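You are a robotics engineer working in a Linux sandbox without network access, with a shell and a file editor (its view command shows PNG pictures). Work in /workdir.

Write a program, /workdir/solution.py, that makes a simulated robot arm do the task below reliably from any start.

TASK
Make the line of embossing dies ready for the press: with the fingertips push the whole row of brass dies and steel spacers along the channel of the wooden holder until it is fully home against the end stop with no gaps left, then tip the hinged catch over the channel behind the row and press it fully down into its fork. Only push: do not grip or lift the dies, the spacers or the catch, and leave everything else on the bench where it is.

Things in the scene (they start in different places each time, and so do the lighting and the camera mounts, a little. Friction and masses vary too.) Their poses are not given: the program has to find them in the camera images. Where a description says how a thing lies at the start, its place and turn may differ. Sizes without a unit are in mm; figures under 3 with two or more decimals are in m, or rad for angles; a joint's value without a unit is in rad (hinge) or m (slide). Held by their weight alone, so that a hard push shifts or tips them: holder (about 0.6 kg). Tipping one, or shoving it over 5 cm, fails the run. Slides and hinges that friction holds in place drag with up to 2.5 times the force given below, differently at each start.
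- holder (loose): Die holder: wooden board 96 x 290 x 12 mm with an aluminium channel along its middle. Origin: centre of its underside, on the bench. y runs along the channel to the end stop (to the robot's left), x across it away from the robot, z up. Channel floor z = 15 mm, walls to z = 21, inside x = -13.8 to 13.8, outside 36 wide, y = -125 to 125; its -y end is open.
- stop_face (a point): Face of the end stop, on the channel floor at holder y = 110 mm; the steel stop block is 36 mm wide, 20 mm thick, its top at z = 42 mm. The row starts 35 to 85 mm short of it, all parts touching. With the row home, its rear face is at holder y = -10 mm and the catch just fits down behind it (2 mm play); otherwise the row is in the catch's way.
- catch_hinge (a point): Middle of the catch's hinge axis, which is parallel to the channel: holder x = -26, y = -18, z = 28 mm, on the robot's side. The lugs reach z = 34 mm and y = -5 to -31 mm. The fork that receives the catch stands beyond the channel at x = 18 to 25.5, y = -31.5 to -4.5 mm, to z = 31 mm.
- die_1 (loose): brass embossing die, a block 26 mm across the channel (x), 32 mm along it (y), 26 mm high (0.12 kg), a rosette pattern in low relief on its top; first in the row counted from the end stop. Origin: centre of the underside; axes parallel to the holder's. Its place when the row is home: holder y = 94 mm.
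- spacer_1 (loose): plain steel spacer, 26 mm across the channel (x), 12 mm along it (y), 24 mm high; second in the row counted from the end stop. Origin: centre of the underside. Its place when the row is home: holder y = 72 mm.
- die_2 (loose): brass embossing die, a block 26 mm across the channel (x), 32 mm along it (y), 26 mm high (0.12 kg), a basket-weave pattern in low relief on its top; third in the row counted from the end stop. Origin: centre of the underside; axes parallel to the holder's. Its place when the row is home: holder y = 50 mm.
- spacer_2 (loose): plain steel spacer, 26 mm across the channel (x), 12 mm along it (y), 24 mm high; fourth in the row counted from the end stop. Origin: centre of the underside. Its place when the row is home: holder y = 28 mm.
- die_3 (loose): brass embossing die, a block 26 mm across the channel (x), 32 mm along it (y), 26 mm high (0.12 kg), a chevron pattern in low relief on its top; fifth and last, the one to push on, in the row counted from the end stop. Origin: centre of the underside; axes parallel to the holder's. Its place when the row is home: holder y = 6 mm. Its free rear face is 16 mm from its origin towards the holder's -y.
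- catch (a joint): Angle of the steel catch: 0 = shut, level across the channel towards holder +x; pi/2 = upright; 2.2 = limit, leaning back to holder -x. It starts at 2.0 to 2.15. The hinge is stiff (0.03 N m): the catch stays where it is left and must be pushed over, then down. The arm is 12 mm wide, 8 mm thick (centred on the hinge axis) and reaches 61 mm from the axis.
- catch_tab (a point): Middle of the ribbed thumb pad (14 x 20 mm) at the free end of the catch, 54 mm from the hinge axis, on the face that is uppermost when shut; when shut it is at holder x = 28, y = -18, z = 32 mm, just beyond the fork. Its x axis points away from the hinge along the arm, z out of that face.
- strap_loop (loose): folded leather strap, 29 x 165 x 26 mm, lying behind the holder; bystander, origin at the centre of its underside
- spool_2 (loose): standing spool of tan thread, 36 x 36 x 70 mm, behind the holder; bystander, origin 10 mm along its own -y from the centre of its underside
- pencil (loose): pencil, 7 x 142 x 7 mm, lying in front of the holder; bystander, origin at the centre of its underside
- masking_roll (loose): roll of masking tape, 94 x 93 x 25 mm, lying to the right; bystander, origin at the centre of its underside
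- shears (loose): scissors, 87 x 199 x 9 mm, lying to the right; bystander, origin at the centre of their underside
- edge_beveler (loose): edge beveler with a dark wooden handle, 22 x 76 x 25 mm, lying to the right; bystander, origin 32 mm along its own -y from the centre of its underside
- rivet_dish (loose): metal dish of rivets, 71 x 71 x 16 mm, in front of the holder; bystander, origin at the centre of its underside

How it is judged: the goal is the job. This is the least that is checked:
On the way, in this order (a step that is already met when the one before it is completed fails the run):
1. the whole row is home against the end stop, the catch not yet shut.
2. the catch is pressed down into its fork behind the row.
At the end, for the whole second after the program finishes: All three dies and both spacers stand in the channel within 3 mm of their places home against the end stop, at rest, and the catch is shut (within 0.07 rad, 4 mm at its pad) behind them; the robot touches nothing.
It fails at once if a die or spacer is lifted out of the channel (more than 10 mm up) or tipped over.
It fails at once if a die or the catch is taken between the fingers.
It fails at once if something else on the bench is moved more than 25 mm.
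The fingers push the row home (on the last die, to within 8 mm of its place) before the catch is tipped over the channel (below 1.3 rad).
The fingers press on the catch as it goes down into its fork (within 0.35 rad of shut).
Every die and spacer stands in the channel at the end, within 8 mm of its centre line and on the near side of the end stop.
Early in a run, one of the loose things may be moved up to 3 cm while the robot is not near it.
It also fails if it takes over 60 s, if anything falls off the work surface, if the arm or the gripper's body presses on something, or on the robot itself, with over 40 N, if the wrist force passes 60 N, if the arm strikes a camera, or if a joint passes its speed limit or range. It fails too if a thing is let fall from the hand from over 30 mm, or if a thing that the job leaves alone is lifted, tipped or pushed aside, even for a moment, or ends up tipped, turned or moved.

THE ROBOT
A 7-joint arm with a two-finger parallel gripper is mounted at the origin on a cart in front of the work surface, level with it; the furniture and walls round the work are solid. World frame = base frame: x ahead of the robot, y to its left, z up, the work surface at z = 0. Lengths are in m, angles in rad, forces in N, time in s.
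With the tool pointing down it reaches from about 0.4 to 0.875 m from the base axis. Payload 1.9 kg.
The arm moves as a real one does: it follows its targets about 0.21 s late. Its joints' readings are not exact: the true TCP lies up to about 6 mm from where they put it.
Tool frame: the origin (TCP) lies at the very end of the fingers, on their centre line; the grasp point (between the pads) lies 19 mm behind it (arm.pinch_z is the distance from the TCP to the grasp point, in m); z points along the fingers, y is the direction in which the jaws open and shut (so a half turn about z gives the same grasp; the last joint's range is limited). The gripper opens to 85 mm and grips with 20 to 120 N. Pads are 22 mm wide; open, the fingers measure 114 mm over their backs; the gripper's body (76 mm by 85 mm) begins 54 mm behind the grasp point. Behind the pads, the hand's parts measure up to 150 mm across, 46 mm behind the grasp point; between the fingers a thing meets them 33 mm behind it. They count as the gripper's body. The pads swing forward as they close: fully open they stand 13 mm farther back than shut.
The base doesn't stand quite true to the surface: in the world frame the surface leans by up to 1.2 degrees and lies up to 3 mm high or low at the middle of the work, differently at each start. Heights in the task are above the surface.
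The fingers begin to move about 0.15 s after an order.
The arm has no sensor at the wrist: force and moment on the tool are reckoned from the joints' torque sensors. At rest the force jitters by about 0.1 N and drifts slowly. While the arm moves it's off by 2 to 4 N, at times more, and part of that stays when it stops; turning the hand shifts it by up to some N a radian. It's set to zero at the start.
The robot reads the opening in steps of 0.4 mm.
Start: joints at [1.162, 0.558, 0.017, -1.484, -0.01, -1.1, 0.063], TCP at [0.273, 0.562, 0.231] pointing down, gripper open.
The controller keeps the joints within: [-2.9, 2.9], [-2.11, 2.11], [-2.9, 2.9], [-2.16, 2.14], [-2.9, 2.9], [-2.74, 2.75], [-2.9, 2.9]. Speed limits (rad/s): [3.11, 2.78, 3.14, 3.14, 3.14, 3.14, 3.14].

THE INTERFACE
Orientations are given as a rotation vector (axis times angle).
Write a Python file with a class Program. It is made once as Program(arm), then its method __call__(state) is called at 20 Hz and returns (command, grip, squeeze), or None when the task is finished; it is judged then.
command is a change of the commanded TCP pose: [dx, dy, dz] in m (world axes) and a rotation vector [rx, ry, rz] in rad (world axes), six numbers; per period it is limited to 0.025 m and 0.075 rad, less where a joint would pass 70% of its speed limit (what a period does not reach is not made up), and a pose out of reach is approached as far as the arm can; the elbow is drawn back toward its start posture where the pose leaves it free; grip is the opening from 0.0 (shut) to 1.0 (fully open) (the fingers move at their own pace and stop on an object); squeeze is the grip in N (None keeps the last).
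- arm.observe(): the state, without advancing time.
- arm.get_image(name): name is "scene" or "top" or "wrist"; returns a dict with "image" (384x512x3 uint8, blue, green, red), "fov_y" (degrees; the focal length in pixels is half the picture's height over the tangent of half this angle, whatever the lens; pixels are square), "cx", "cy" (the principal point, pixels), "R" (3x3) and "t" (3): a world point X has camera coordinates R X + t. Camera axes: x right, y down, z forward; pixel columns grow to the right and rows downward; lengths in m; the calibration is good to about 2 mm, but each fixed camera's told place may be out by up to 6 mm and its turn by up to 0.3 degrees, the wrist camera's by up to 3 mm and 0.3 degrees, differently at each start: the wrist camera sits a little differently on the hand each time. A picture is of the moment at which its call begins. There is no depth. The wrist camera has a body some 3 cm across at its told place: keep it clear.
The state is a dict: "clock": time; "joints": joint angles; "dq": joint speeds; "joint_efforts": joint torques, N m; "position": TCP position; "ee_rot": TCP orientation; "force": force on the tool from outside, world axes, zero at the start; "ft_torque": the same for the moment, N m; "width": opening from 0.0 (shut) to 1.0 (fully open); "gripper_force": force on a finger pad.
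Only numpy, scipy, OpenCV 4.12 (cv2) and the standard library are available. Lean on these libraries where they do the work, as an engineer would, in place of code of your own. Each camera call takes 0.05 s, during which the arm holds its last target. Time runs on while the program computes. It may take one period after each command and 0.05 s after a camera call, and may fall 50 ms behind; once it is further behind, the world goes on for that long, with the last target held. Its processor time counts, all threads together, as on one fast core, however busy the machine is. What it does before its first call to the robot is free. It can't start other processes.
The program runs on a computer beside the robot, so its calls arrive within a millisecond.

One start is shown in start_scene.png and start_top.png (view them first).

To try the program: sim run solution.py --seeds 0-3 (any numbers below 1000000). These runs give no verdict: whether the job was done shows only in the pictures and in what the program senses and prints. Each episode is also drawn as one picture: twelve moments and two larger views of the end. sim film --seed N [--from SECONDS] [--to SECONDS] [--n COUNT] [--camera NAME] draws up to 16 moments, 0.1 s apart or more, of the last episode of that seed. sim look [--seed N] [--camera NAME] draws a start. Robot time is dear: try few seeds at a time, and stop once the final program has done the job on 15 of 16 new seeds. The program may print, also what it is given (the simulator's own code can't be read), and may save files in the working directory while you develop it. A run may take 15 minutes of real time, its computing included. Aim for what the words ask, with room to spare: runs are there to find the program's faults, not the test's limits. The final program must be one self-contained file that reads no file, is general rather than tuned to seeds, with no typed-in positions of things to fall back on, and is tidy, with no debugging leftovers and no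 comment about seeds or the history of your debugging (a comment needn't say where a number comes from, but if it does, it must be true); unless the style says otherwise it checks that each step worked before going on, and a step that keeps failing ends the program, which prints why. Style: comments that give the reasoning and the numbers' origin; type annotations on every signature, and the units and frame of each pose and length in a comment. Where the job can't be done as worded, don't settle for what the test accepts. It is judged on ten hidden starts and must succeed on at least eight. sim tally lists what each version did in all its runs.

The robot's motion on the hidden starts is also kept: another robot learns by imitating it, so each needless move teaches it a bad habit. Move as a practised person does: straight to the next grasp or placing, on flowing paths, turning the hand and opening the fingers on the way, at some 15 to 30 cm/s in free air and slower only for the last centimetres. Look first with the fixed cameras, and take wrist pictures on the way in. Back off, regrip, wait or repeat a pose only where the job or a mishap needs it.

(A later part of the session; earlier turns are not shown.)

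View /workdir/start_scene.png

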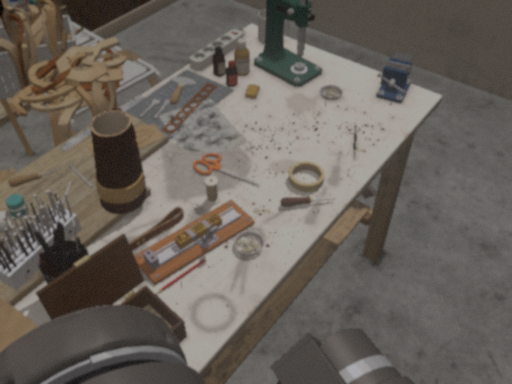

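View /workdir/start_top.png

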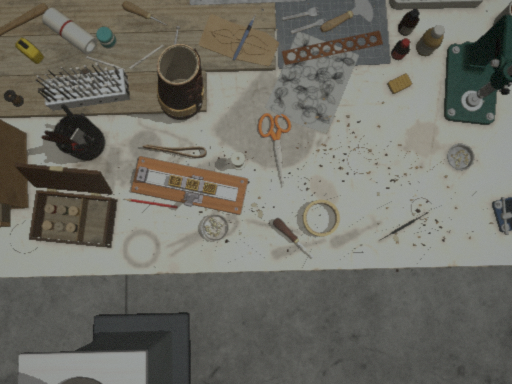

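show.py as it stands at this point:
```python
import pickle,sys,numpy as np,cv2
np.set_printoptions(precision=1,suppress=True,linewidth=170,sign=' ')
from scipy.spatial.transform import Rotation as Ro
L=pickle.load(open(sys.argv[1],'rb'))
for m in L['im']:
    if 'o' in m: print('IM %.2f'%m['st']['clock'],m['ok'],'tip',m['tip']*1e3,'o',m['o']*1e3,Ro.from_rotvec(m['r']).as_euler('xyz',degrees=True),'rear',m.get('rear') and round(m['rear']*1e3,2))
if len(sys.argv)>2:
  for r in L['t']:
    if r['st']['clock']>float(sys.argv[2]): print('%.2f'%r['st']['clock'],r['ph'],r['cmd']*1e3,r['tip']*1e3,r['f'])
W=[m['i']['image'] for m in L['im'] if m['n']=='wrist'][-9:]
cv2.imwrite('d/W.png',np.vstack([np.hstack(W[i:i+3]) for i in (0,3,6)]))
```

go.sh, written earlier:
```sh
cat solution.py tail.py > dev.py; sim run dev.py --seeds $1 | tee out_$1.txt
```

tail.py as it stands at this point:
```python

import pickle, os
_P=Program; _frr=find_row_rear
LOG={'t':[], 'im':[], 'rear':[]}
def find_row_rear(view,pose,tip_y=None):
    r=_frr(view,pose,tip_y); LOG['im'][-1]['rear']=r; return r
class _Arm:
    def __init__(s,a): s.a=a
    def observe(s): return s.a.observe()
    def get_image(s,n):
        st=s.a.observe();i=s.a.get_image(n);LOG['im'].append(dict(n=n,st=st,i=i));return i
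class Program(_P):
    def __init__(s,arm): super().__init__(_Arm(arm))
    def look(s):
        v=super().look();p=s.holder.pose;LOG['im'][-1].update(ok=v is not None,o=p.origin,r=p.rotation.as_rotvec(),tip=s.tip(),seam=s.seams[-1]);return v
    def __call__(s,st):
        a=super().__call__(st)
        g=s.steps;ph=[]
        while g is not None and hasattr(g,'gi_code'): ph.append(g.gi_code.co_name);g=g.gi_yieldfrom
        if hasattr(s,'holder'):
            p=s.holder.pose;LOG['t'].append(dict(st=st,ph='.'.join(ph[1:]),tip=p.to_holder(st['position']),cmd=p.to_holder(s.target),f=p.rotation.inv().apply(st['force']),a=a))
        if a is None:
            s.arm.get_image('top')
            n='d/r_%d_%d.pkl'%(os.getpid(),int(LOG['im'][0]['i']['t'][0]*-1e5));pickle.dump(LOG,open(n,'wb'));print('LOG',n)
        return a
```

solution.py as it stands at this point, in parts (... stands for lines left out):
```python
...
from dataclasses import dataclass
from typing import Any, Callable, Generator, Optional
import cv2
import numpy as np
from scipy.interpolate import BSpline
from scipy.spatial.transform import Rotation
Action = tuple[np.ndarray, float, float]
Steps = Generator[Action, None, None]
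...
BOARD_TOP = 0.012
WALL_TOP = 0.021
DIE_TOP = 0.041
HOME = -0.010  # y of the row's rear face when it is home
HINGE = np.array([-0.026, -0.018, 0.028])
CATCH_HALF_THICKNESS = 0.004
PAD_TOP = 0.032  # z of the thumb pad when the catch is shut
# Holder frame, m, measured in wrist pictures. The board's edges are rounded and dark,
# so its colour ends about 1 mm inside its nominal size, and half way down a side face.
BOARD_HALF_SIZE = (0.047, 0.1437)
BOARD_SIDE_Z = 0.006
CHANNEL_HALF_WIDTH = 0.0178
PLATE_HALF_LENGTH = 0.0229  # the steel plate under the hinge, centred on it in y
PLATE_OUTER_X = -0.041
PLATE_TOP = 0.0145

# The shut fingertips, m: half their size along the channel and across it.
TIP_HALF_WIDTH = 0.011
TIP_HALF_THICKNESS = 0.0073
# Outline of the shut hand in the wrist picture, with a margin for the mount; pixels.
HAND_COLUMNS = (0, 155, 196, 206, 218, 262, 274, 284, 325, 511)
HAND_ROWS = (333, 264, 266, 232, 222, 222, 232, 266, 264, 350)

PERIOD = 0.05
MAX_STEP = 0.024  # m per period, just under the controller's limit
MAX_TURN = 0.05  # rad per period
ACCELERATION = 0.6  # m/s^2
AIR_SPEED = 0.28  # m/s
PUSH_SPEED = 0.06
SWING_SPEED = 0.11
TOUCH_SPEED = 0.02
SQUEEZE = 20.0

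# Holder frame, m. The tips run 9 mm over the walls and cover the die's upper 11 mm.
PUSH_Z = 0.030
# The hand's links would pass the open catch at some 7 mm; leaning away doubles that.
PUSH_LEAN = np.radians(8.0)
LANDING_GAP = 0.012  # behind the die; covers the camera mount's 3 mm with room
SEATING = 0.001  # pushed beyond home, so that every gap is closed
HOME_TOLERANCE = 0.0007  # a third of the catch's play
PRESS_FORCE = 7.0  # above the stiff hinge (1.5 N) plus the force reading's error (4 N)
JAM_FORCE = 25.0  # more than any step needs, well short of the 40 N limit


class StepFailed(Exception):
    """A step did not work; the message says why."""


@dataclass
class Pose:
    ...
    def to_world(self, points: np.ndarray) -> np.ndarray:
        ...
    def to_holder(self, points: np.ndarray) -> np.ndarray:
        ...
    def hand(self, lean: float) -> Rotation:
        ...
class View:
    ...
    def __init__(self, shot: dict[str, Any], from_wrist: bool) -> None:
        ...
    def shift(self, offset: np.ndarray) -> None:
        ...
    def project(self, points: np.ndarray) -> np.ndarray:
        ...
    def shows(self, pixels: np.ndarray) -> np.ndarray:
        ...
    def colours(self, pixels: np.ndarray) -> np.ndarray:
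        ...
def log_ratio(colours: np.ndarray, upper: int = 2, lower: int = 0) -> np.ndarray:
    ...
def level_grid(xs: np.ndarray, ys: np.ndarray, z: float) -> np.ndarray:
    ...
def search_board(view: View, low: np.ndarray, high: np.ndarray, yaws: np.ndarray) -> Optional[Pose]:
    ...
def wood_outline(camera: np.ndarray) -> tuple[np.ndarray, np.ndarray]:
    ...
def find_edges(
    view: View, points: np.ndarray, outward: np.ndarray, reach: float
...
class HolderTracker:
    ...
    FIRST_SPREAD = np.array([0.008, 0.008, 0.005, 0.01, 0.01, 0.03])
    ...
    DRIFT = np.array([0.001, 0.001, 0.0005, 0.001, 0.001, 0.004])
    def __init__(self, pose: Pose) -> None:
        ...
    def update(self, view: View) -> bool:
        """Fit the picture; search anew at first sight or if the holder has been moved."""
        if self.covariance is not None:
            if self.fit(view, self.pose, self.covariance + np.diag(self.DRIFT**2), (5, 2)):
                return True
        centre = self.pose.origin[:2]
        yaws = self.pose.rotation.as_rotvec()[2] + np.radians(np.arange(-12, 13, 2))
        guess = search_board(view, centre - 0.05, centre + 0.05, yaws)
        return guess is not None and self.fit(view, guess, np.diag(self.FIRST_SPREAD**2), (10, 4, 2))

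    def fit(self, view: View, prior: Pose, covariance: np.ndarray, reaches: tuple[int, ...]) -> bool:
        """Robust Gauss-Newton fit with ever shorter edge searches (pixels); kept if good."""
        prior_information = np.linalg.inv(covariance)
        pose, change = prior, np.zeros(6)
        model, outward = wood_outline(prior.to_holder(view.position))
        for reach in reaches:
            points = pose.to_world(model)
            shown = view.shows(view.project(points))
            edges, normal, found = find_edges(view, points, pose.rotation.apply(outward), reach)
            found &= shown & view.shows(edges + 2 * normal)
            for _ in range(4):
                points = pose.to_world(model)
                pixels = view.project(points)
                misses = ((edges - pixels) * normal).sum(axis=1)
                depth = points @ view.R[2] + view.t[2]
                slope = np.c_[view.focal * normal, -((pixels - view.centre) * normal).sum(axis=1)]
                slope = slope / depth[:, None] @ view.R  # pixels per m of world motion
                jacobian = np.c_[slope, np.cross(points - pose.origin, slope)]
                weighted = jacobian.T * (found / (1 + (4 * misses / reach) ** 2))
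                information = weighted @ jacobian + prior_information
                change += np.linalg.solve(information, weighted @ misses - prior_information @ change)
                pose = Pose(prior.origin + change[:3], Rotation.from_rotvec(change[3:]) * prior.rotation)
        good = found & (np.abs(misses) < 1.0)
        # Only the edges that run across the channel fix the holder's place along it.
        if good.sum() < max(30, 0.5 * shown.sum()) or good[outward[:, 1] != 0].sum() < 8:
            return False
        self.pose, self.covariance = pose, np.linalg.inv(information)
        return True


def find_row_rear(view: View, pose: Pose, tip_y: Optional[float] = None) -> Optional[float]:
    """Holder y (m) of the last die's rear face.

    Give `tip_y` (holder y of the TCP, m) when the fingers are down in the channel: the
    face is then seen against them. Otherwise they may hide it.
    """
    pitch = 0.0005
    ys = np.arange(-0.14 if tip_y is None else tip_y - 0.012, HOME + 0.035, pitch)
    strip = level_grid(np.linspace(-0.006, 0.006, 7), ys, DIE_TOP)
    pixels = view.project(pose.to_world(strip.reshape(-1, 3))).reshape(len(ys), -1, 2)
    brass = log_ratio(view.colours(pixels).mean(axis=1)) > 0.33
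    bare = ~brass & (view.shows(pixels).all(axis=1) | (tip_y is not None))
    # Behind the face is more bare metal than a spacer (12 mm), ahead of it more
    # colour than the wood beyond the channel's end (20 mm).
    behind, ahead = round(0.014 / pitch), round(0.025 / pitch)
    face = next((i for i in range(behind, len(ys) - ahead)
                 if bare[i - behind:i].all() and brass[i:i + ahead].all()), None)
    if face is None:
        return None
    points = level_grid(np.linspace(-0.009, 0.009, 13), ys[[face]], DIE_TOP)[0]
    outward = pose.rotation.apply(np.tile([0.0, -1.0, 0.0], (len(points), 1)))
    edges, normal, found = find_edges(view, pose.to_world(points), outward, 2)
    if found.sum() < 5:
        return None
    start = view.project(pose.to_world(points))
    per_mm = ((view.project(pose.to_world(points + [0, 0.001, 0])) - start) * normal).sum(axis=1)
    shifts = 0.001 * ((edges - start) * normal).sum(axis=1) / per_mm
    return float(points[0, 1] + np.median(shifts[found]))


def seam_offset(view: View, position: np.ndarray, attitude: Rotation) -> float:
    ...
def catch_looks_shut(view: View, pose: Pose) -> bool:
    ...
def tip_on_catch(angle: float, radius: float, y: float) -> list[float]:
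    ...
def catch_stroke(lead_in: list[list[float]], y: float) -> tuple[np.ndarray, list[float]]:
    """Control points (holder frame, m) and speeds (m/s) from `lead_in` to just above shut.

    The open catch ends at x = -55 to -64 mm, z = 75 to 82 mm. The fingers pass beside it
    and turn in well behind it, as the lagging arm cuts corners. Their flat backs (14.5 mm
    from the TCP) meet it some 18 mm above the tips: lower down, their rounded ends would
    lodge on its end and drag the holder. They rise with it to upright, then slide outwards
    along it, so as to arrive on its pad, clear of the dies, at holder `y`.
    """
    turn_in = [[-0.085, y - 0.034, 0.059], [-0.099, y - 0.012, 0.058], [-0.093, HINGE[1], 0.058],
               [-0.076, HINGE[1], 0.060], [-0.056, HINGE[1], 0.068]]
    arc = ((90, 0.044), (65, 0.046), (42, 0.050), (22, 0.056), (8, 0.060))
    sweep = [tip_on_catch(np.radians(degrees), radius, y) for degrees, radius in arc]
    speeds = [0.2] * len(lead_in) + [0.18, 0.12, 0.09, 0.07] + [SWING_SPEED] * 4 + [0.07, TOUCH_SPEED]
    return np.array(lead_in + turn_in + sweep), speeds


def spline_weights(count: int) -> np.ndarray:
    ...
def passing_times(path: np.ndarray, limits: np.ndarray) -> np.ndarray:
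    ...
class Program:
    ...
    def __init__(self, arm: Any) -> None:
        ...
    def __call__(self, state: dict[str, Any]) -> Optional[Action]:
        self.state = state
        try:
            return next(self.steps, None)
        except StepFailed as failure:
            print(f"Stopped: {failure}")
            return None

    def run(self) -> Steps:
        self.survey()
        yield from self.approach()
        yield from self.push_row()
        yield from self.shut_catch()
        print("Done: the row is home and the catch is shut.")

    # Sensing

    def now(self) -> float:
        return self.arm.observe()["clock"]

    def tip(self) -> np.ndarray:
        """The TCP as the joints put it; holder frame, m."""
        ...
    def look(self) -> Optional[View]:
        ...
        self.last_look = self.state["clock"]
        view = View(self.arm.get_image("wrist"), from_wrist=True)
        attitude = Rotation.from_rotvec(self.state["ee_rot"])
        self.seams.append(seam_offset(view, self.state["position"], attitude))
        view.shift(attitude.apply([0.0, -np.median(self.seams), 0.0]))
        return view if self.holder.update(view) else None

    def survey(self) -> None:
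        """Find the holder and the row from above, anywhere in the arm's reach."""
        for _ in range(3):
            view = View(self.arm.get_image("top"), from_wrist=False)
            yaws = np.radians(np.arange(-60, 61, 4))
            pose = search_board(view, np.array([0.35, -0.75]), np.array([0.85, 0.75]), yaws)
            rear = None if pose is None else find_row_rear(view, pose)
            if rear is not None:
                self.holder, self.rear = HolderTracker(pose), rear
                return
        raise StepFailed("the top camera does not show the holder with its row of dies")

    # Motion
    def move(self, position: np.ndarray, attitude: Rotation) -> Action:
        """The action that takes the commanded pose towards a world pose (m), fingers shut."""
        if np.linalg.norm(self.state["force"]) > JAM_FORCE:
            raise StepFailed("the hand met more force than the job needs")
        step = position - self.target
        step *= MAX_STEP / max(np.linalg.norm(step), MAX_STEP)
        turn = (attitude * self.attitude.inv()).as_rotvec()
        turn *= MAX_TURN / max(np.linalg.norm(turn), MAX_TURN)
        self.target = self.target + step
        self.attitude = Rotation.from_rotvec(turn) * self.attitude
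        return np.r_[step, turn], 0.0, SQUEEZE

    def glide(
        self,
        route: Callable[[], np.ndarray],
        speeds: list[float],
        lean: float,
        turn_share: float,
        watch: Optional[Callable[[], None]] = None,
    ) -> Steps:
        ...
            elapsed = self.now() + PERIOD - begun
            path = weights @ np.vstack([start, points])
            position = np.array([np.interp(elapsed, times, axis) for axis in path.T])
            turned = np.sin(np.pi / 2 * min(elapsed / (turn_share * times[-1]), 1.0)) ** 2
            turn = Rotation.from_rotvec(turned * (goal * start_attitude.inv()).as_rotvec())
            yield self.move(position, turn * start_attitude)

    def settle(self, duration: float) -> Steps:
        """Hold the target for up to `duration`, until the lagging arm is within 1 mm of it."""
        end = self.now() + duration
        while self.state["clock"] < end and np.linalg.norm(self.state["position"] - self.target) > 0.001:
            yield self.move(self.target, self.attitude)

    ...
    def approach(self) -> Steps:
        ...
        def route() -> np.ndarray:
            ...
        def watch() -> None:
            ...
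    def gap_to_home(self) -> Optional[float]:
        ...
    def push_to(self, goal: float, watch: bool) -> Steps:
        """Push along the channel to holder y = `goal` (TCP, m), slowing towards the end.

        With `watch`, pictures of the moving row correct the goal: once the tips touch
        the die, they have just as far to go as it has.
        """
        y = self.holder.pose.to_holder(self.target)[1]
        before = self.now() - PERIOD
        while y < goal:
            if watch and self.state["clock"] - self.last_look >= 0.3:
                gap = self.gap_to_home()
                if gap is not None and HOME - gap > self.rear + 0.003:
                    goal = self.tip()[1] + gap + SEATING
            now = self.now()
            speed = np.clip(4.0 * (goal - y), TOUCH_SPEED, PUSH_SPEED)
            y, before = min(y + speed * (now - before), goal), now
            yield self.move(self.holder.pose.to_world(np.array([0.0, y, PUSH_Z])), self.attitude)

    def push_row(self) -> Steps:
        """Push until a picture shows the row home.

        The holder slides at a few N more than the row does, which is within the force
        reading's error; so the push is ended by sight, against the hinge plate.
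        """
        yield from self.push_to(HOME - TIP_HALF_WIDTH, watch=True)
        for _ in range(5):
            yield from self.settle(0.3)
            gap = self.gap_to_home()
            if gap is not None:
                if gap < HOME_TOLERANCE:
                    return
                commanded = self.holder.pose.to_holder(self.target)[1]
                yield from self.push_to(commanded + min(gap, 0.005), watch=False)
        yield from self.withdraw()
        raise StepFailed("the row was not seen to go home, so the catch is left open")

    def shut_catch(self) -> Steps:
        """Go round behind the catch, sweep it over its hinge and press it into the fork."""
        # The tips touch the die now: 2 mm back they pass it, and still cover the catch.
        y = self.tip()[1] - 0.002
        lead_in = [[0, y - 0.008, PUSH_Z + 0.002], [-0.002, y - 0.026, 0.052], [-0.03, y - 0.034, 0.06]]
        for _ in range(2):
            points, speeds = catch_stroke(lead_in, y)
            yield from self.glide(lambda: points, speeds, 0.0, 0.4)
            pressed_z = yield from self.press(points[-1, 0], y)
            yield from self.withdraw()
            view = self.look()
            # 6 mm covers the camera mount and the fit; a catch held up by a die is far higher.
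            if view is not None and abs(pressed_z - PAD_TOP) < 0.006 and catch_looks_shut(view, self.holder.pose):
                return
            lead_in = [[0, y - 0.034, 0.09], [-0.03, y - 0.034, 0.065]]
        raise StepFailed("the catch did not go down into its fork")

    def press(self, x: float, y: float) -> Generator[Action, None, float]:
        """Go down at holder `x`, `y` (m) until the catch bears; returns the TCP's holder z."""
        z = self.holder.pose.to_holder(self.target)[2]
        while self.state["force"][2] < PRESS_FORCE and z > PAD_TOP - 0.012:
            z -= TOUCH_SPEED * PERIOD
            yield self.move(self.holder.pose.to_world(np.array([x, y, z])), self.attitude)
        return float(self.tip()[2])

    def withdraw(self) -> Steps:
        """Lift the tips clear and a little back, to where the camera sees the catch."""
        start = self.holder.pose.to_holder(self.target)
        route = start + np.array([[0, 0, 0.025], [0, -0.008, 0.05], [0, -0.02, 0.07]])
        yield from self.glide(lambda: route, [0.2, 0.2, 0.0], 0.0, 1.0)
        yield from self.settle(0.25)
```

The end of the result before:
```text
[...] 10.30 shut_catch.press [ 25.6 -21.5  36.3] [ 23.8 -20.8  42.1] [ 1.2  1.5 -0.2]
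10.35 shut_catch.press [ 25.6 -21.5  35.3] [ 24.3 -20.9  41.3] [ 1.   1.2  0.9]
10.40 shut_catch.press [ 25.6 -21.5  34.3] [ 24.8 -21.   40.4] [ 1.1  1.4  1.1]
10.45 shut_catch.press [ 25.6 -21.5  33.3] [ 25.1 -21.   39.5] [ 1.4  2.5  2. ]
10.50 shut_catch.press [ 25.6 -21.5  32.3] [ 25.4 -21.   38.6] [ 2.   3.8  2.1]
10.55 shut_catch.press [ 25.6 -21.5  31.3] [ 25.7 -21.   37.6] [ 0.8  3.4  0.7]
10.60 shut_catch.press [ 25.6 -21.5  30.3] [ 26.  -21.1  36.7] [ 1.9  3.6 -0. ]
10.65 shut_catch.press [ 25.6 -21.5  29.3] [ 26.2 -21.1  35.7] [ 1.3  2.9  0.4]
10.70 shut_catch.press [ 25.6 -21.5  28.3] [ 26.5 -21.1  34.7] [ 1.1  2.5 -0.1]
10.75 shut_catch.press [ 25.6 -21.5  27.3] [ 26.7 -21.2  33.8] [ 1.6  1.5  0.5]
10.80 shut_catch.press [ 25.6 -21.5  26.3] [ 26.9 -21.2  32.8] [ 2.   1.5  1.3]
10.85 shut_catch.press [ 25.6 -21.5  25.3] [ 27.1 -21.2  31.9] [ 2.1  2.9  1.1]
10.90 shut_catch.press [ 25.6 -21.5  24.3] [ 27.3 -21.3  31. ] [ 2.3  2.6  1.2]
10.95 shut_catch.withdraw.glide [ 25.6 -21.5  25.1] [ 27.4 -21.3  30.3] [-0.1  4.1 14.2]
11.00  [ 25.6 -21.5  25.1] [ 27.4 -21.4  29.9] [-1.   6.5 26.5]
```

```bash
cd /workdir; python - <<'E'
s=open('solution.py').read()
def rep(a,b):
    global s
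    assert s.count(a)==1,a
    s=s.replace(a,b)
rep('''PLATE_TOP = 0.0145
''','''PLATE_TOP = 0.0145
DIE_EDGE_INSET = 0.0008  # a row hard against the stop reads this much beyond home
''')
rep("np.median(shifts[found]))","np.median(shifts[found]) - DIE_EDGE_INSET)")
rep('''SEATING = 0.001  # pushed beyond home, so that every gap is closed
''','')
rep("gap + SEATING","gap")
rep('''TOUCH_SPEED = 0.02
''','''TOUCH_SPEED = 0.02
PRESS_SPEED = 0.007  # the arm goes on for 0.21 s after contact, at some 7 N per mm
''')
rep('''PRESS_FORCE = 7.0  # above the stiff hinge (1.5 N) plus the force reading's error (4 N)
JAM_FORCE = 25.0  # more than any step needs, well short of the 40 N limit
''','''PRESS_FORCE = 5.0  # over the force while the catch still swings, which wavers by 2 N
JAM_FORCE = 30.0  # more than any step needs, short of the 40 N limit
''')
rep('''        try:
            return next(self.steps, None)
        except StepFailed as failure:
            print(f"Stopped: {failure}")
            return None

    def run(self) -> Steps:
        self.survey()
        yield from self.approach()
        yield from self.push_row()
        yield from self.shut_catch()
        print("Done: the row is home and the catch is shut.")
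''','''        return next(self.steps, None)

    def run(self) -> Steps:
        """Do the steps in turn, watching the force; on failure say why and lift clear."""
        if not self.survey():
            print("Stopped: the top camera does not show the holder with its row of dies")
            return
        try:
            for step in (self.approach, self.push_row, self.shut_catch):
                for action in step():
                    yield action
                    if np.linalg.norm(self.state["force"]) > JAM_FORCE:
                        raise StepFailed(f"the hand met more force than {step.__name__} needs")
        except StepFailed as failure:
            print(f"Stopped: {failure}")
            yield from self.withdraw()
        else:
            print("Done: the row is home and the catch is shut.")
''')
rep('''        if np.linalg.norm(self.state["force"]) > JAM_FORCE:
            raise StepFailed("the hand met more force than the job needs")
        step =''','''        step =''')
rep("def survey(self) -> None:","def survey(self) -> bool:")
rep('''                return
        raise StepFailed("the top camera does not show the holder with its row of dies")
''','''                return True
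        return False
''')
rep('''        yield from self.withdraw()
        raise StepFailed("the row was''','''        raise StepFailed("the row was''')
a=s.index("    def settle(");b=s.index("    # The job\n")
s=s[:a]+s[b:]
rep('''            yield self.move(self.holder.pose.to_world(np.array([0.0, y, PUSH_Z])), self.attitude)
''','''            yield self.move(self.holder.pose.to_world(np.array([0.0, y, PUSH_Z])), self.attitude)
        # The lagging arm arrives a little later, and then creeps on by a millimetre or so.
        while self.tip()[1] < goal - HOME_TOLERANCE / 2 and self.state["clock"] < before + 0.5:
            yield self.move(self.target, self.attitude)
''')
rep('''            yield from self.settle(0.3)
''','')
rep('''        yield from self.settle(0.25)
''','')
rep('''        while self.state["force"][2] < PRESS_FORCE and z > PAD_TOP - 0.012:
            z -= TOUCH_SPEED * PERIOD
            yield self.move(self.holder.pose.to_world(np.array([x, y, z])), self.attitude)
        return float(self.tip()[2])
''','''        forces = [self.state["force"][2]]
        while forces[-1] < np.median(forces) + PRESS_FORCE:
            if z < PAD_TOP - 0.012:
                return -np.inf
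            z -= np.clip(4.0 * (z - PAD_TOP), PRESS_SPEED, TOUCH_SPEED) * PERIOD
            yield self.move(self.holder.pose.to_world(np.array([x, y, z])), self.attitude)
            forces.append(self.state["force"][2])
        return float(self.tip()[2])
''')
rep('''    turn_in = [[-0.085, y - 0.034, 0.059], [-0.099, y - 0.012, 0.058], [-0.093, HINGE[1], 0.058],
               [-0.076, HINGE[1], 0.060], [-0.056, HINGE[1], 0.068]]''','''    turn_in = [[-0.085, y - 0.034, 0.051], [-0.099, y - 0.012, 0.048], [-0.093, HINGE[1], 0.047],
               [-0.078, HINGE[1], 0.053], [-0.060, HINGE[1], 0.066]]''')
rep("[-0.002, y - 0.026, 0.052], [-0.03, y - 0.034, 0.06]]","[-0.002, y - 0.028, 0.05], [-0.03, y - 0.036, 0.054]]")
rep('''    from the TCP) meet it some 18 mm above the tips: lower down, their rounded ends would
    lodge on its end and drag the holder. They rise with it to upright, then slide outwards
    along it, so as to arrive on its pad, clear of the dies, at holder `y`.''','''    from the TCP) meet it some 20 mm above the tips: lower down, their rounded ends would
    lodge on its end and drag the holder. They rise with it to upright, so as not to rub,
    then slide outwards along it and arrive on its pad, clear of the dies, at holder `y`.''')
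rep("0.12, 0.09, 0.07]","0.12, 0.08, 0.06]")
open('solution.py','w').write(s)
E
python - <<'E'
s=open('/workdir/tail.py').read()
s=s.replace("g=s.steps;ph=[]","g=s.steps;ph=[]\n        if g.gi_frame is not None and 'step' in g.gi_frame.f_locals: ph=['',g.gi_frame.f_locals['step'].__name__];g=None")
s=s.replace("        if a is None:\n","        if a is None:\n            s.gap_to_home() if 0 else None\n            v=View(LOG['im'][-1]['i'],True);v.shift(Rotation.from_rotvec(st['ee_rot']).apply([0,-np.median(s.seams or [0]),0]));LOG['end']=hasattr(s,'holder') and _frr(v,s.holder.pose,-0.02)\n")
s=s.replace("    def __call__(s,st):","    def press(s,x,y):\n        z=yield from super().press(x,y);LOG.setdefault('press',[]).append((z,s.state['clock']));return z\n    def __call__(s,st):")
open('/workdir/tail.py','w').write(s)
E
cat > summ.py <<'E'
import pickle,sys,re,numpy as np,cv2
from scipy.spatial.transform import Rotation as Ro
np.set_printoptions(precision=1,suppress=True,linewidth=200,sign=' ')
W=[]
for blk in re.split(r'(?m)^seed ',open(sys.argv[1]).read())[1:]:
    m=re.search(r'd/r_.*pkl',blk)
    if not m: continue
    L=pickle.load(open(m[0],'rb'));I=[i for i in L['im'] if i.get('ok')];T=L['t']
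    pu=[i for i in I if i['tip'][2]<.036];R=Ro.from_rotvec(I[-1]['r']).inv()
    sw=[r for r in T if r['ph']=='shut_catch' and r['st']['clock']<L.get('press',[(0,99)])[0][1]-.3]
    F=np.array([r['f'] for r in sw]) if sw else np.zeros((1,3))
    print(blk.split()[0],'t',round(T[-1]['st']['clock'],1),'miss',sum(i.get('ok') is False for i in L['im']),'top-err',(I[0]['o']-L['top'])*1e3 if 'top' in L else '','seam %.1f'%(I[-1]['seam']*1e3),'rears',np.array([(i.get('rear') or np.nan)*1e3 for i in pu[:1]+pu[-2:]]),'reach %.1f'%((pu[-1]['rear']-pu[-1]['tip'][1])*1e3),'end',L['end'] and round(L['end']*1e3,1),
      'shift',R.apply(I[-1]['o']-pu[0]['o'])*1e3,'yaw %.1f'%np.degrees(I[-1]['r'][2]-pu[0]['r'][2]),'press',[round(z*1e3,1) for z,t in L.get('press',[])],'sweepF',abs(F).max(0),'peak',re.search(r"wrist_N': ([\d.]+)",blk)[1])
    W.append(cv2.putText([m['i']['image'] for m in L['im'] if m['n']=='wrist'][-1][:300,100:420].copy(),blk.split()[0],(5,25),0,.8,(255,0,0),2))
while len(W)%4: W.append(W[0]*0)
cv2.imwrite('d/E.png',np.vstack([np.hstack(W[i:i+4]) for i in range(0,len(W),4)]))
E
sed -i "s/    def look(s):/    def survey(s):\n        r=super().survey()\n        if r: LOG['top']=s.holder.pose.origin\n        return r\n    def look(s):/" tail.py
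bash go.sh 0-3; python summ.py out_0-3.txt;  python show.py $(grep -o 'd/r_.*pkl' out_0-3.txt | sed -n 2p) 6.2
```

View /workdir/d/E.png

```text
seed 0: ran (13.35 s)
  peaks (forces smoothed over 0.04 s; joint_speed as a share of its limit): {'wrist_N': 12.93, 'joint_speed': 0.22}
  printed:
    Done: the row is home and the catch is shut.
    LOG d/r_1455_42747.pkl
seed 1: ran (13.45 s)
  peaks (forces smoothed over 0.04 s; joint_speed as a share of its limit): {'wrist_N': 12.94, 'joint_speed': 0.25}
  printed:
    Done: the row is home and the catch is shut.
    LOG d/r_1456_43367.pkl
seed 2: ran (13.05 s)
  peaks (forces smoothed over 0.04 s; joint_speed as a share of its limit): {'wrist_N': 15.36, 'joint_speed': 0.22}
  printed:
    Done: the row is home and the catch is shut.
    LOG d/r_1458_42215.pkl
seed 3: ran (13.55 s)
  peaks (forces smoothed over 0.04 s; joint_speed as a share of its limit): {'wrist_N': 13.29, 'joint_speed': 0.23}
  printed:
    Done: the row is home and the catch is shut.
    LOG d/r_1462_43231.pkl
seed 0 drawn, picture: /workdir/pics/film_19_0.png
seed 1 drawn, picture: /workdir/pics/film_19_1.png
seed 2 drawn, picture: /workdir/pics/film_19_2.png
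seed 3 drawn, picture: /workdir/pics/film_19_3.png
4 run
0: t 11.9 miss 0 top-err [-7.9 -7.6  7.3] seam 0.4 rears [-50.5 -16.7 -10.2] reach 9.1 end -10.8 shift [-0.3  1.4  0.7] yaw -0.0 press [30.3] sweepF [ 3.3  2.4  2.8] peak 12.93
1: t 12.1 miss 1 top-err [  3.1 -12.3   1.4] seam -2.6 rears [-74.6 -17.7 -10.3] reach 9.6 end -10.4 shift [ 0.5  1.   0.3] yaw 0.1 press [30.6] sweepF [ 4.3  4.2  2.6] peak 12.94
2: t 11.7 miss 0 top-err [ -7.8 -11.7   3.3] seam -0.0 rears [-59.8 -23.4 -10.6] reach 8.1 end -11.2 shift [ 0.2  2.   0.3] yaw -0.1 press [32.4] sweepF [ 2.2  5.1  2.6] peak 15.36
3: t 12.2 miss 0 top-err [ 0.2  2.2  3.3] seam -0.6 rears [-74.3 -17.4 -10.2] reach 11.0 end -10.5 shift [-0.1  1.4  1. ] yaw -0.0 press [29.9] sweepF [ 3.2  2.8  4.1] peak 13.29
IM 3.40 False tip [-18.6  88.3 221.7] o [ 526. -302.    0.] [ 0.  0. -4.] rear None
IM 3.70 True tip [-11.3  21.7 208.8] o [ 529.1 -314.3    1.4] [-0.1  0.3 -4.7] rear None
IM 4.05 True tip [ -7.7 -63.1 168.1] o [ 529.2 -314.4    1.5] [-0.   0.3 -4.7] rear -75.31
IM 4.40 True tip [ -1.5 -99.4 101.1] o [ 529.3 -314.2    1.3] [ 0.   0.3 -4.7] rear -74.74
IM 4.90 True tip [   0.8 -100.7   40.1] o [ 529.4 -314.     1.1] [-0.   0.3 -4.8] rear -74.58
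IM 5.25 True tip [ -2.7 -87.   27.9] o [ 529.3 -313.9    1. ] [-0.   0.2 -4.8] rear -74.58
IM 5.60 True tip [ -0.  -64.7  30.8] o [ 529.3 -313.8    1. ] [-0.1  0.2 -4.7] rear -55.28
IM 5.90 True tip [ -0.  -47.1  31. ] o [ 529.3 -313.9    0.9] [-0.2  0.1 -4.7] rear -37.46
IM 6.25 True tip [  0.2 -27.3  31. ] o [ 529.3 -314.     0.9] [-0.2  0.1 -4.7] rear -17.67
IM 6.60 True tip [  0.2 -19.9  30.9] o [ 529.3 -314.     0.9] [-0.3  0.1 -4.7] rear -10.32
IM 12.05 True tip [ 25.1 -42.5  97.1] o [ 529.9 -312.9    1.2] [-0.3  0.1 -4.7] rear None
6.25 push_row [ -0. -20.  30.] [  0.2 -27.3  31. ] [-0.8  1.8 -0.7]
6.35 push_row [  0.  -19.6  30. ] [  0.3 -24.1  31. ] [-1.7  0.9 -1.4]
6.40 push_row [  0.  -19.6  30. ] [  0.3 -23.1  31. ] [-1.7  0.9 -0.4]
6.45 push_row [  0.  -19.6  30. ] [  0.2 -22.2  30.9] [-0.4  1.5 -0.5]
6.50 push_row [  0.  -19.6  30. ] [  0.2 -21.3  30.9] [ 1.4  0.5 -0.7]
6.55 push_row [  0.  -19.6  30. ] [  0.2 -20.5  30.9] [ 1.8  1.8 -0.7]
6.60 shut_catch [  0.  -20.5  30.2] [  0.2 -19.9  30.9] [ 2.   1.6 -0.8]
6.70 shut_catch [ -0.  -22.5  30.8] [  0.3 -19.3  30.9] [ 1.  -0.1  0.3]
6.75 shut_catch [ -0.1 -26.   32.1] [  0.4 -19.1  30.9] [ 1.3 -0.1 -0.3]
6.80 shut_catch [ -0.5 -30.6  34.5] [  0.5 -18.9  30.9] [ 1.7  0.4 -0.4]
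6.85 shut_catch [ -1.5 -36.2  38.2] [  0.8 -18.6  31. ] [ 0.8  1.4 -1. ]
6.90 shut_catch [ -3.7 -42.5  43. ] [  1.3 -18.3  31.2] [ 2.   2.6 -1.8]
6.95 shut_catch [ -8.7 -48.8  48.2] [  1.6 -19.2  31.9] [ 2.9  4.1  0.3]
7.00 shut_catch [-17.  -53.2  51.4] [  1.2 -21.8  33.3] [ 4.3  3.1  0. ]
7.05 shut_catch [-26.6 -55.4  52.6] [  0.4 -26.5  35.9] [ 3.4  2.1 -2.5]
7.10 shut_catch [-36.5 -56.4  52.8] [ -1.  -33.   39.7] [ 1.3  1.9  0. ]
7.15 shut_catch [-46.2 -56.7  52.7] [ -4.8 -39.7  43.6] [ 2.8  2.2 -1. ]
7.20 shut_catch [-55.7 -56.4  52.4] [-10.6 -45.5  47. ] [ 2.   0.1  0.2]
7.25 shut_catch [-65.  -55.5  51.9] [-17.8 -49.9  49.8] [-0.1  1.1 -0.8]
7.30 shut_catch [-73.9 -53.8  51.3] [-25.2 -52.1  51.7] [ 1.3  1.7 -1.1]
7.35 shut_catch [-82.1 -51.   50.6] [-33.2 -52.9  52.7] [ 1.9  0.3 -0.2]
7.40 shut_catch [-88.8 -46.6  49.8] [-41.4 -52.9  53.2] [ 2.2  2.7 -0.6]
7.45 shut_catch [-93.4 -40.9  49. ] [-50.2 -52.7  53.4] [-0.   2.8 -0.5]
7.50 shut_catch [-95.7 -34.9  48.3] [-59.1 -51.9  53.3] [ 1.   2.4  0.3]
7.55 shut_catch [-96.  -29.1  47.8] [-67.6 -50.2  53. ] [ 1.   0.9 -0.6]
7.60 shut_catch [-94.5 -24.3  47.7] [-75.  -47.3  52.5] [ 1.1  2.2 -1.3]
7.65 shut_catch [-91.8 -20.9  48.1] [-81.  -43.3  52.1] [ 2.1  0.8 -0. ]
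7.70 shut_catch [-88.4 -19.   49.1] [-86.  -39.7  51.6] [ 1.4  2.2  0.3]
7.75 shut_catch [-85.  -18.3  50.4] [-89.4 -36.   51.3] [ 1.9  0.9  1.5]
7.80 shut_catch [-81.8 -18.1  51.9] [-90.8 -32.   51.2] [ 1.   1.9  0.5]
7.85 shut_catch [-78.7 -18.   53.5] [-90.5 -28.1  51.1] [ 0.6  2.6 -0. ]
7.90 shut_catch [-75.6 -18.   55.3] [-88.9 -25.   51.3] [ 1.3  1.5 -0.3]
7.95 shut_catch [-72.4 -18.   57.3] [-87.3 -22.1  51.3] [ 3.   0.1  1. ]
8.00 shut_catch [-68.9 -18.1  59.5] [-85.9 -19.6  51.4] [ 3.   1.2  0.7]
8.05 shut_catch [-65.1 -18.2  61.8] [-84.8 -17.5  51.8] [-0.3  2.   0.3]
8.10 shut_catch [-60.9 -18.5  64. ] [-82.1 -16.6  53.5] [ 0.9  1.9  0.5]
8.15 shut_catch [-56.2 -19.   66.1] [-77.9 -16.7  55.7] [ 1.3  3.7  0.8]
8.20 shut_catch [-51.2 -19.6  67.9] [-73.6 -17.   58.2] [-0.2  3.2 -0.3]
8.25 shut_catch [-46.  -20.3  69.4] [-69.7 -17.2  60.7] [-1.9  4.2 -0.6]
8.30 shut_catch [-40.7 -21.   70.5] [-65.3 -17.7  63.5] [ 0.3  1.2 -0.3]
8.35 shut_catch [-35.3 -21.5  71.2] [-60.6 -18.5  66.3] [-1.2  1.4 -0.6]
8.40 shut_catch [-29.8 -21.8  71.4] [-56.  -19.4  68.6] [-0.2  3.8 -0.8]
8.45 shut_catch [-24.3 -21.9  71.2] [-51.3 -20.3  70.2] [ 0.1  3.4 -1.4]
8.50 shut_catch [-18.8 -21.9  70.5] [-46.8 -21.6  71.4] [-0.1  2.6  0.8]
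8.55 shut_catch [-13.5 -21.9  69.3] [-41.9 -22.7  72. ] [-0.6  2.4  1.1]
8.60 shut_catch [ -8.3 -21.9  67.6] [-36.4 -22.9  72.2] [-0.6  3.3 -0.3]
8.65 shut_catch [ -3.3 -21.9  65.5] [-30.7 -22.7  72. ] [ 0.1  0.8 -0.7]
8.70 shut_catch [  1.3 -21.9  63.1] [-25.  -22.5  71.5] [-0.2  1.  -0.4]
8.75 shut_catch [  5.4 -21.9  60.6] [-19.4 -22.3  70.6] [-0.1  3.  -0.2]
8.80 shut_catch [  9.2 -21.9  58. ] [-14.1 -22.2  69.3] [-0.5  2.3  0.5]
8.85 shut_catch [ 12.4 -21.9  55.4] [ -8.9 -22.   67.6] [-0.2  2.4  1.4]
8.90 shut_catch [ 15.1 -21.9  52.9] [ -4.1 -21.9  65.6] [-0.8  1.2  0.6]
8.95 shut_catch [ 17.4 -21.9  50.6] [  0.4 -21.8  63.3] [-0.7  2.4 -1.3]
9.00 shut_catch [ 19.2 -21.9  48.5] [  4.5 -21.7  60.9] [ 0.   2.3 -0.3]
9.05 shut_catch [ 20.8 -21.9  46.7] [  8.1 -21.7  58.4] [ 1.5  2.5  0.6]
9.10 shut_catch [ 22.1 -21.9  45. ] [ 11.3 -21.6  56. ] [ 0.6  0.4  0.3]
9.15 shut_catch [ 23.2 -21.9  43.6] [ 14.1 -21.6  53.7] [ 1.1  0.3  2. ]
9.20 shut_catch [ 24.1 -21.9  42.4] [ 16.4 -21.5  51.5] [ 0.9  2.1  1.8]
9.25 shut_catch [ 24.9 -21.9  41.3] [ 18.3 -21.5  49.6] [ 0.4  2.7  0.5]
9.30 shut_catch [ 25.5 -21.9  40.4] [ 19.8 -21.5  47.9] [-0.2  4.1 -0.1]
9.35 shut_catch [ 25.6 -21.9  40.3] [ 21.1 -21.4  46.3] [-0.2  3.3  1.1]
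9.40 shut_catch [ 25.6 -21.9  39.3] [ 22.1 -21.4  45. ] [-0.6  2.5 -0.2]
9.45 shut_catch [ 25.6 -21.9  38.3] [ 22.9 -21.3  43.8] [ 0.9  1.1  0.4]
9.50 shut_catch [ 25.6 -21.9  37.3] [ 23.5 -21.2  42.8] [ 1.5  0.9  0.8]
9.55 shut_catch [ 25.6 -21.9  36.3] [ 23.8 -21.2  42. ] [ 0.7  2.4  1.1]
9.60 shut_catch [ 25.6 -21.9  35.4] [ 24.4 -21.3  41.2] [ 0.9  3.   1.2]
9.65 shut_catch [ 25.6 -21.9  34.8] [ 24.9 -21.3  40.4] [ 1.1  2.4  2.1]
9.70 shut_catch [ 25.6 -21.9  34.2] [ 25.2 -21.4  39.5] [ 1.3  3.1  1.9]
9.75 shut_catch [ 25.6 -21.9  33.8] [ 25.5 -21.4  38.6] [ 0.   3.1  2.6]
9.80 shut_catch [ 25.6 -21.9  33.4] [ 25.8 -21.4  37.8] [-1.4  1.8  1.9]
9.85 shut_catch [ 25.6 -21.9  33.1] [ 26.  -21.4  37. ] [-0.9  1.7  1.3]
9.90 shut_catch [ 25.6 -21.9  32.7] [ 26.2 -21.4  36.3] [-1.6  2.2  0.3]
9.95 shut_catch [ 25.6 -21.9  32.4] [ 26.4 -21.4  35.7] [-1.1  1.3  0. ]
10.00 shut_catch [ 25.6 -21.9  32. ] [ 26.6 -21.4  35.3] [-0.9  1.3 -0.5]
10.05 shut_catch [ 25.6 -21.9  31.7] [ 26.7 -21.4  34.9] [-0.1  1.4  0.5]
10.10 shut_catch [ 25.6 -21.9  31.3] [ 26.9 -21.4  34.6] [-0.1  1.2  0.5]
10.15 shut_catch [ 25.6 -21.9  31. ] [ 27.1 -21.3  34.3] [ 0.6  1.3  1.2]
10.20 shut_catch [ 25.6 -21.9  30.6] [ 27.2 -21.3  34. ] [ 1.4  1.4  0.8]
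10.25 shut_catch [ 25.6 -21.9  30.3] [ 27.3 -21.3  33.6] [ 0.8  1.   0.1]
10.30 shut_catch [ 25.6 -21.9  29.9] [ 27.5 -21.3  33.3] [ 1.1  1.1  0.1]
10.35 shut_catch [ 25.6 -21.9  29.6] [ 27.6 -21.3  33. ] [ 0.9  0.8  0.8]
10.40 shut_catch [ 25.6 -21.9  29.2] [ 27.7 -21.3  32.7] [ 1.1  0.9  0.9]
10.45 shut_catch [ 25.6 -21.9  28.9] [ 27.8 -21.2  32.3] [ 1.4  1.5  1.6]
10.50 shut_catch [ 25.6 -21.9  28.5] [ 27.9 -21.2  32. ] [ 1.8  2.4  1.8]
10.55 shut_catch [ 25.6 -21.9  28.2] [ 28.  -21.2  31.7] [ 1.2  2.3  1.1]
10.60 shut_catch [ 25.6 -21.9  27.8] [ 28.1 -21.2  31.4] [ 1.7  2.5  0.7]
10.65 shut_catch [ 25.6 -21.9  27.5] [ 28.2 -21.1  31.1] [ 1.4  2.2  0.8]
10.70 shut_catch [ 25.6 -21.9  27.1] [ 28.3 -21.1  30.8] [ 0.6  2.1  3.2]
10.75 shut_catch [ 25.6 -21.9  27.9] [ 28.3 -21.2  30.6] [ 0.5  2.3  7.6]
10.80 shut_catch [ 25.6 -22.   30.1] [ 28.3 -21.2  30.5] [  0.1   2.6  10.6]
10.85 shut_catch [ 25.6 -22.1  33.9] [ 28.3 -21.2  30.4] [-0.2  3.4 12.5]
10.90 shut_catch [ 25.6 -22.5  39.1] [ 28.3 -21.2  30.4] [-0.3  3.4 12.7]
10.95 shut_catch [ 25.6 -23.4  45.8] [ 28.3 -21.2  30.4] [-0.8  3.3 12.6]
11.00 shut_catch [ 25.6 -24.8  53.9] [ 28.3 -21.2  30.4] [-0.9  3.3 12.6]
11.05 shut_catch [ 25.6 -27.1  62.8] [ 28.1 -21.1  30.7] [ 4.4  1.4  2.6]
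11.10 shut_catch [ 25.6 -29.6  70.8] [ 26.9 -20.6  32.4] [ 1.6  2.7 -2.3]
11.15 shut_catch [ 25.6 -32.2  77.6] [ 24.8 -20.2  36.1] [ 2.6  0.7 -1.3]
11.20 shut_catch [ 25.6 -34.5  83.1] [ 22.5 -20.4  41.8] [-0.   0.9 -0.9]
11.25 shut_catch [ 25.6 -36.5  87.3] [ 21.7 -21.8  49.7] [ 0.7  2.1 -2.2]
11.30 shut_catch [ 25.6 -38.1  90.4] [ 22.7 -24.8  58.9] [ 2.5  2.1 -0.9]
11.35 shut_catch [ 25.6 -39.3  92.6] [ 24.1 -28.2  68. ] [ 2.5  2.2 -1.2]
11.40 shut_catch [ 25.6 -40.1  94.1] [ 25.2 -31.2  75.8] [ 0.9  1.2  1.3]
11.45 shut_catch [ 25.6 -40.7  95.1] [ 25.6 -33.7  81.9] [ 2.   1.1  0.9]
11.50 shut_catch [ 25.6 -41.1  95.8] [ 25.8 -35.8  86.3] [ 2.2  1.6  0.8]
11.55 shut_catch [ 25.6 -41.4  96.2] [ 25.7 -37.4  89.5] [ 1.7  2.7  0.2]
11.60 shut_catch [ 25.6 -41.6  96.5] [ 25.6 -38.5  91.7] [ 1.2  2.6 -0.9]
11.65 shut_catch [ 25.6 -41.7  96.7] [ 25.5 -39.4  93.2] [ 1.6  1.2 -0.7]
11.70 shut_catch [ 25.6 -41.8  96.9] [ 25.4 -40.   94.3] [ 0.7  1.2 -1.3]
11.75 shut_catch [ 25.6 -41.8  96.9] [ 25.4 -40.4  95.1] [ 1.3  2.3 -2. ]
11.80 shut_catch [ 25.6 -41.8  97. ] [ 25.4 -40.7  95.7] [ 0.4  1.3 -2. ]
11.85 shut_catch [ 25.6 -41.9  97. ] [ 25.5 -40.9  96.3] [ 0.7  0.3 -0.8]
11.90 shut_catch [ 25.6 -41.9  97.1] [ 25.5 -41.1  96.7] [ 1.3  0.6 -1.3]
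11.95 shut_catch [ 25.6 -41.9  97.1] [ 25.6 -41.2  97. ] [ 1.5  0.5 -1.3]
12.00 shut_catch [ 25.6 -41.9  97.1] [ 25.6 -41.3  97.3] [ 1.6  0.4 -1.2]
12.05  [ 25.  -43.1  96.7] [ 25.1 -42.5  97.1] [ 1.6  0.2 -0.7]
```

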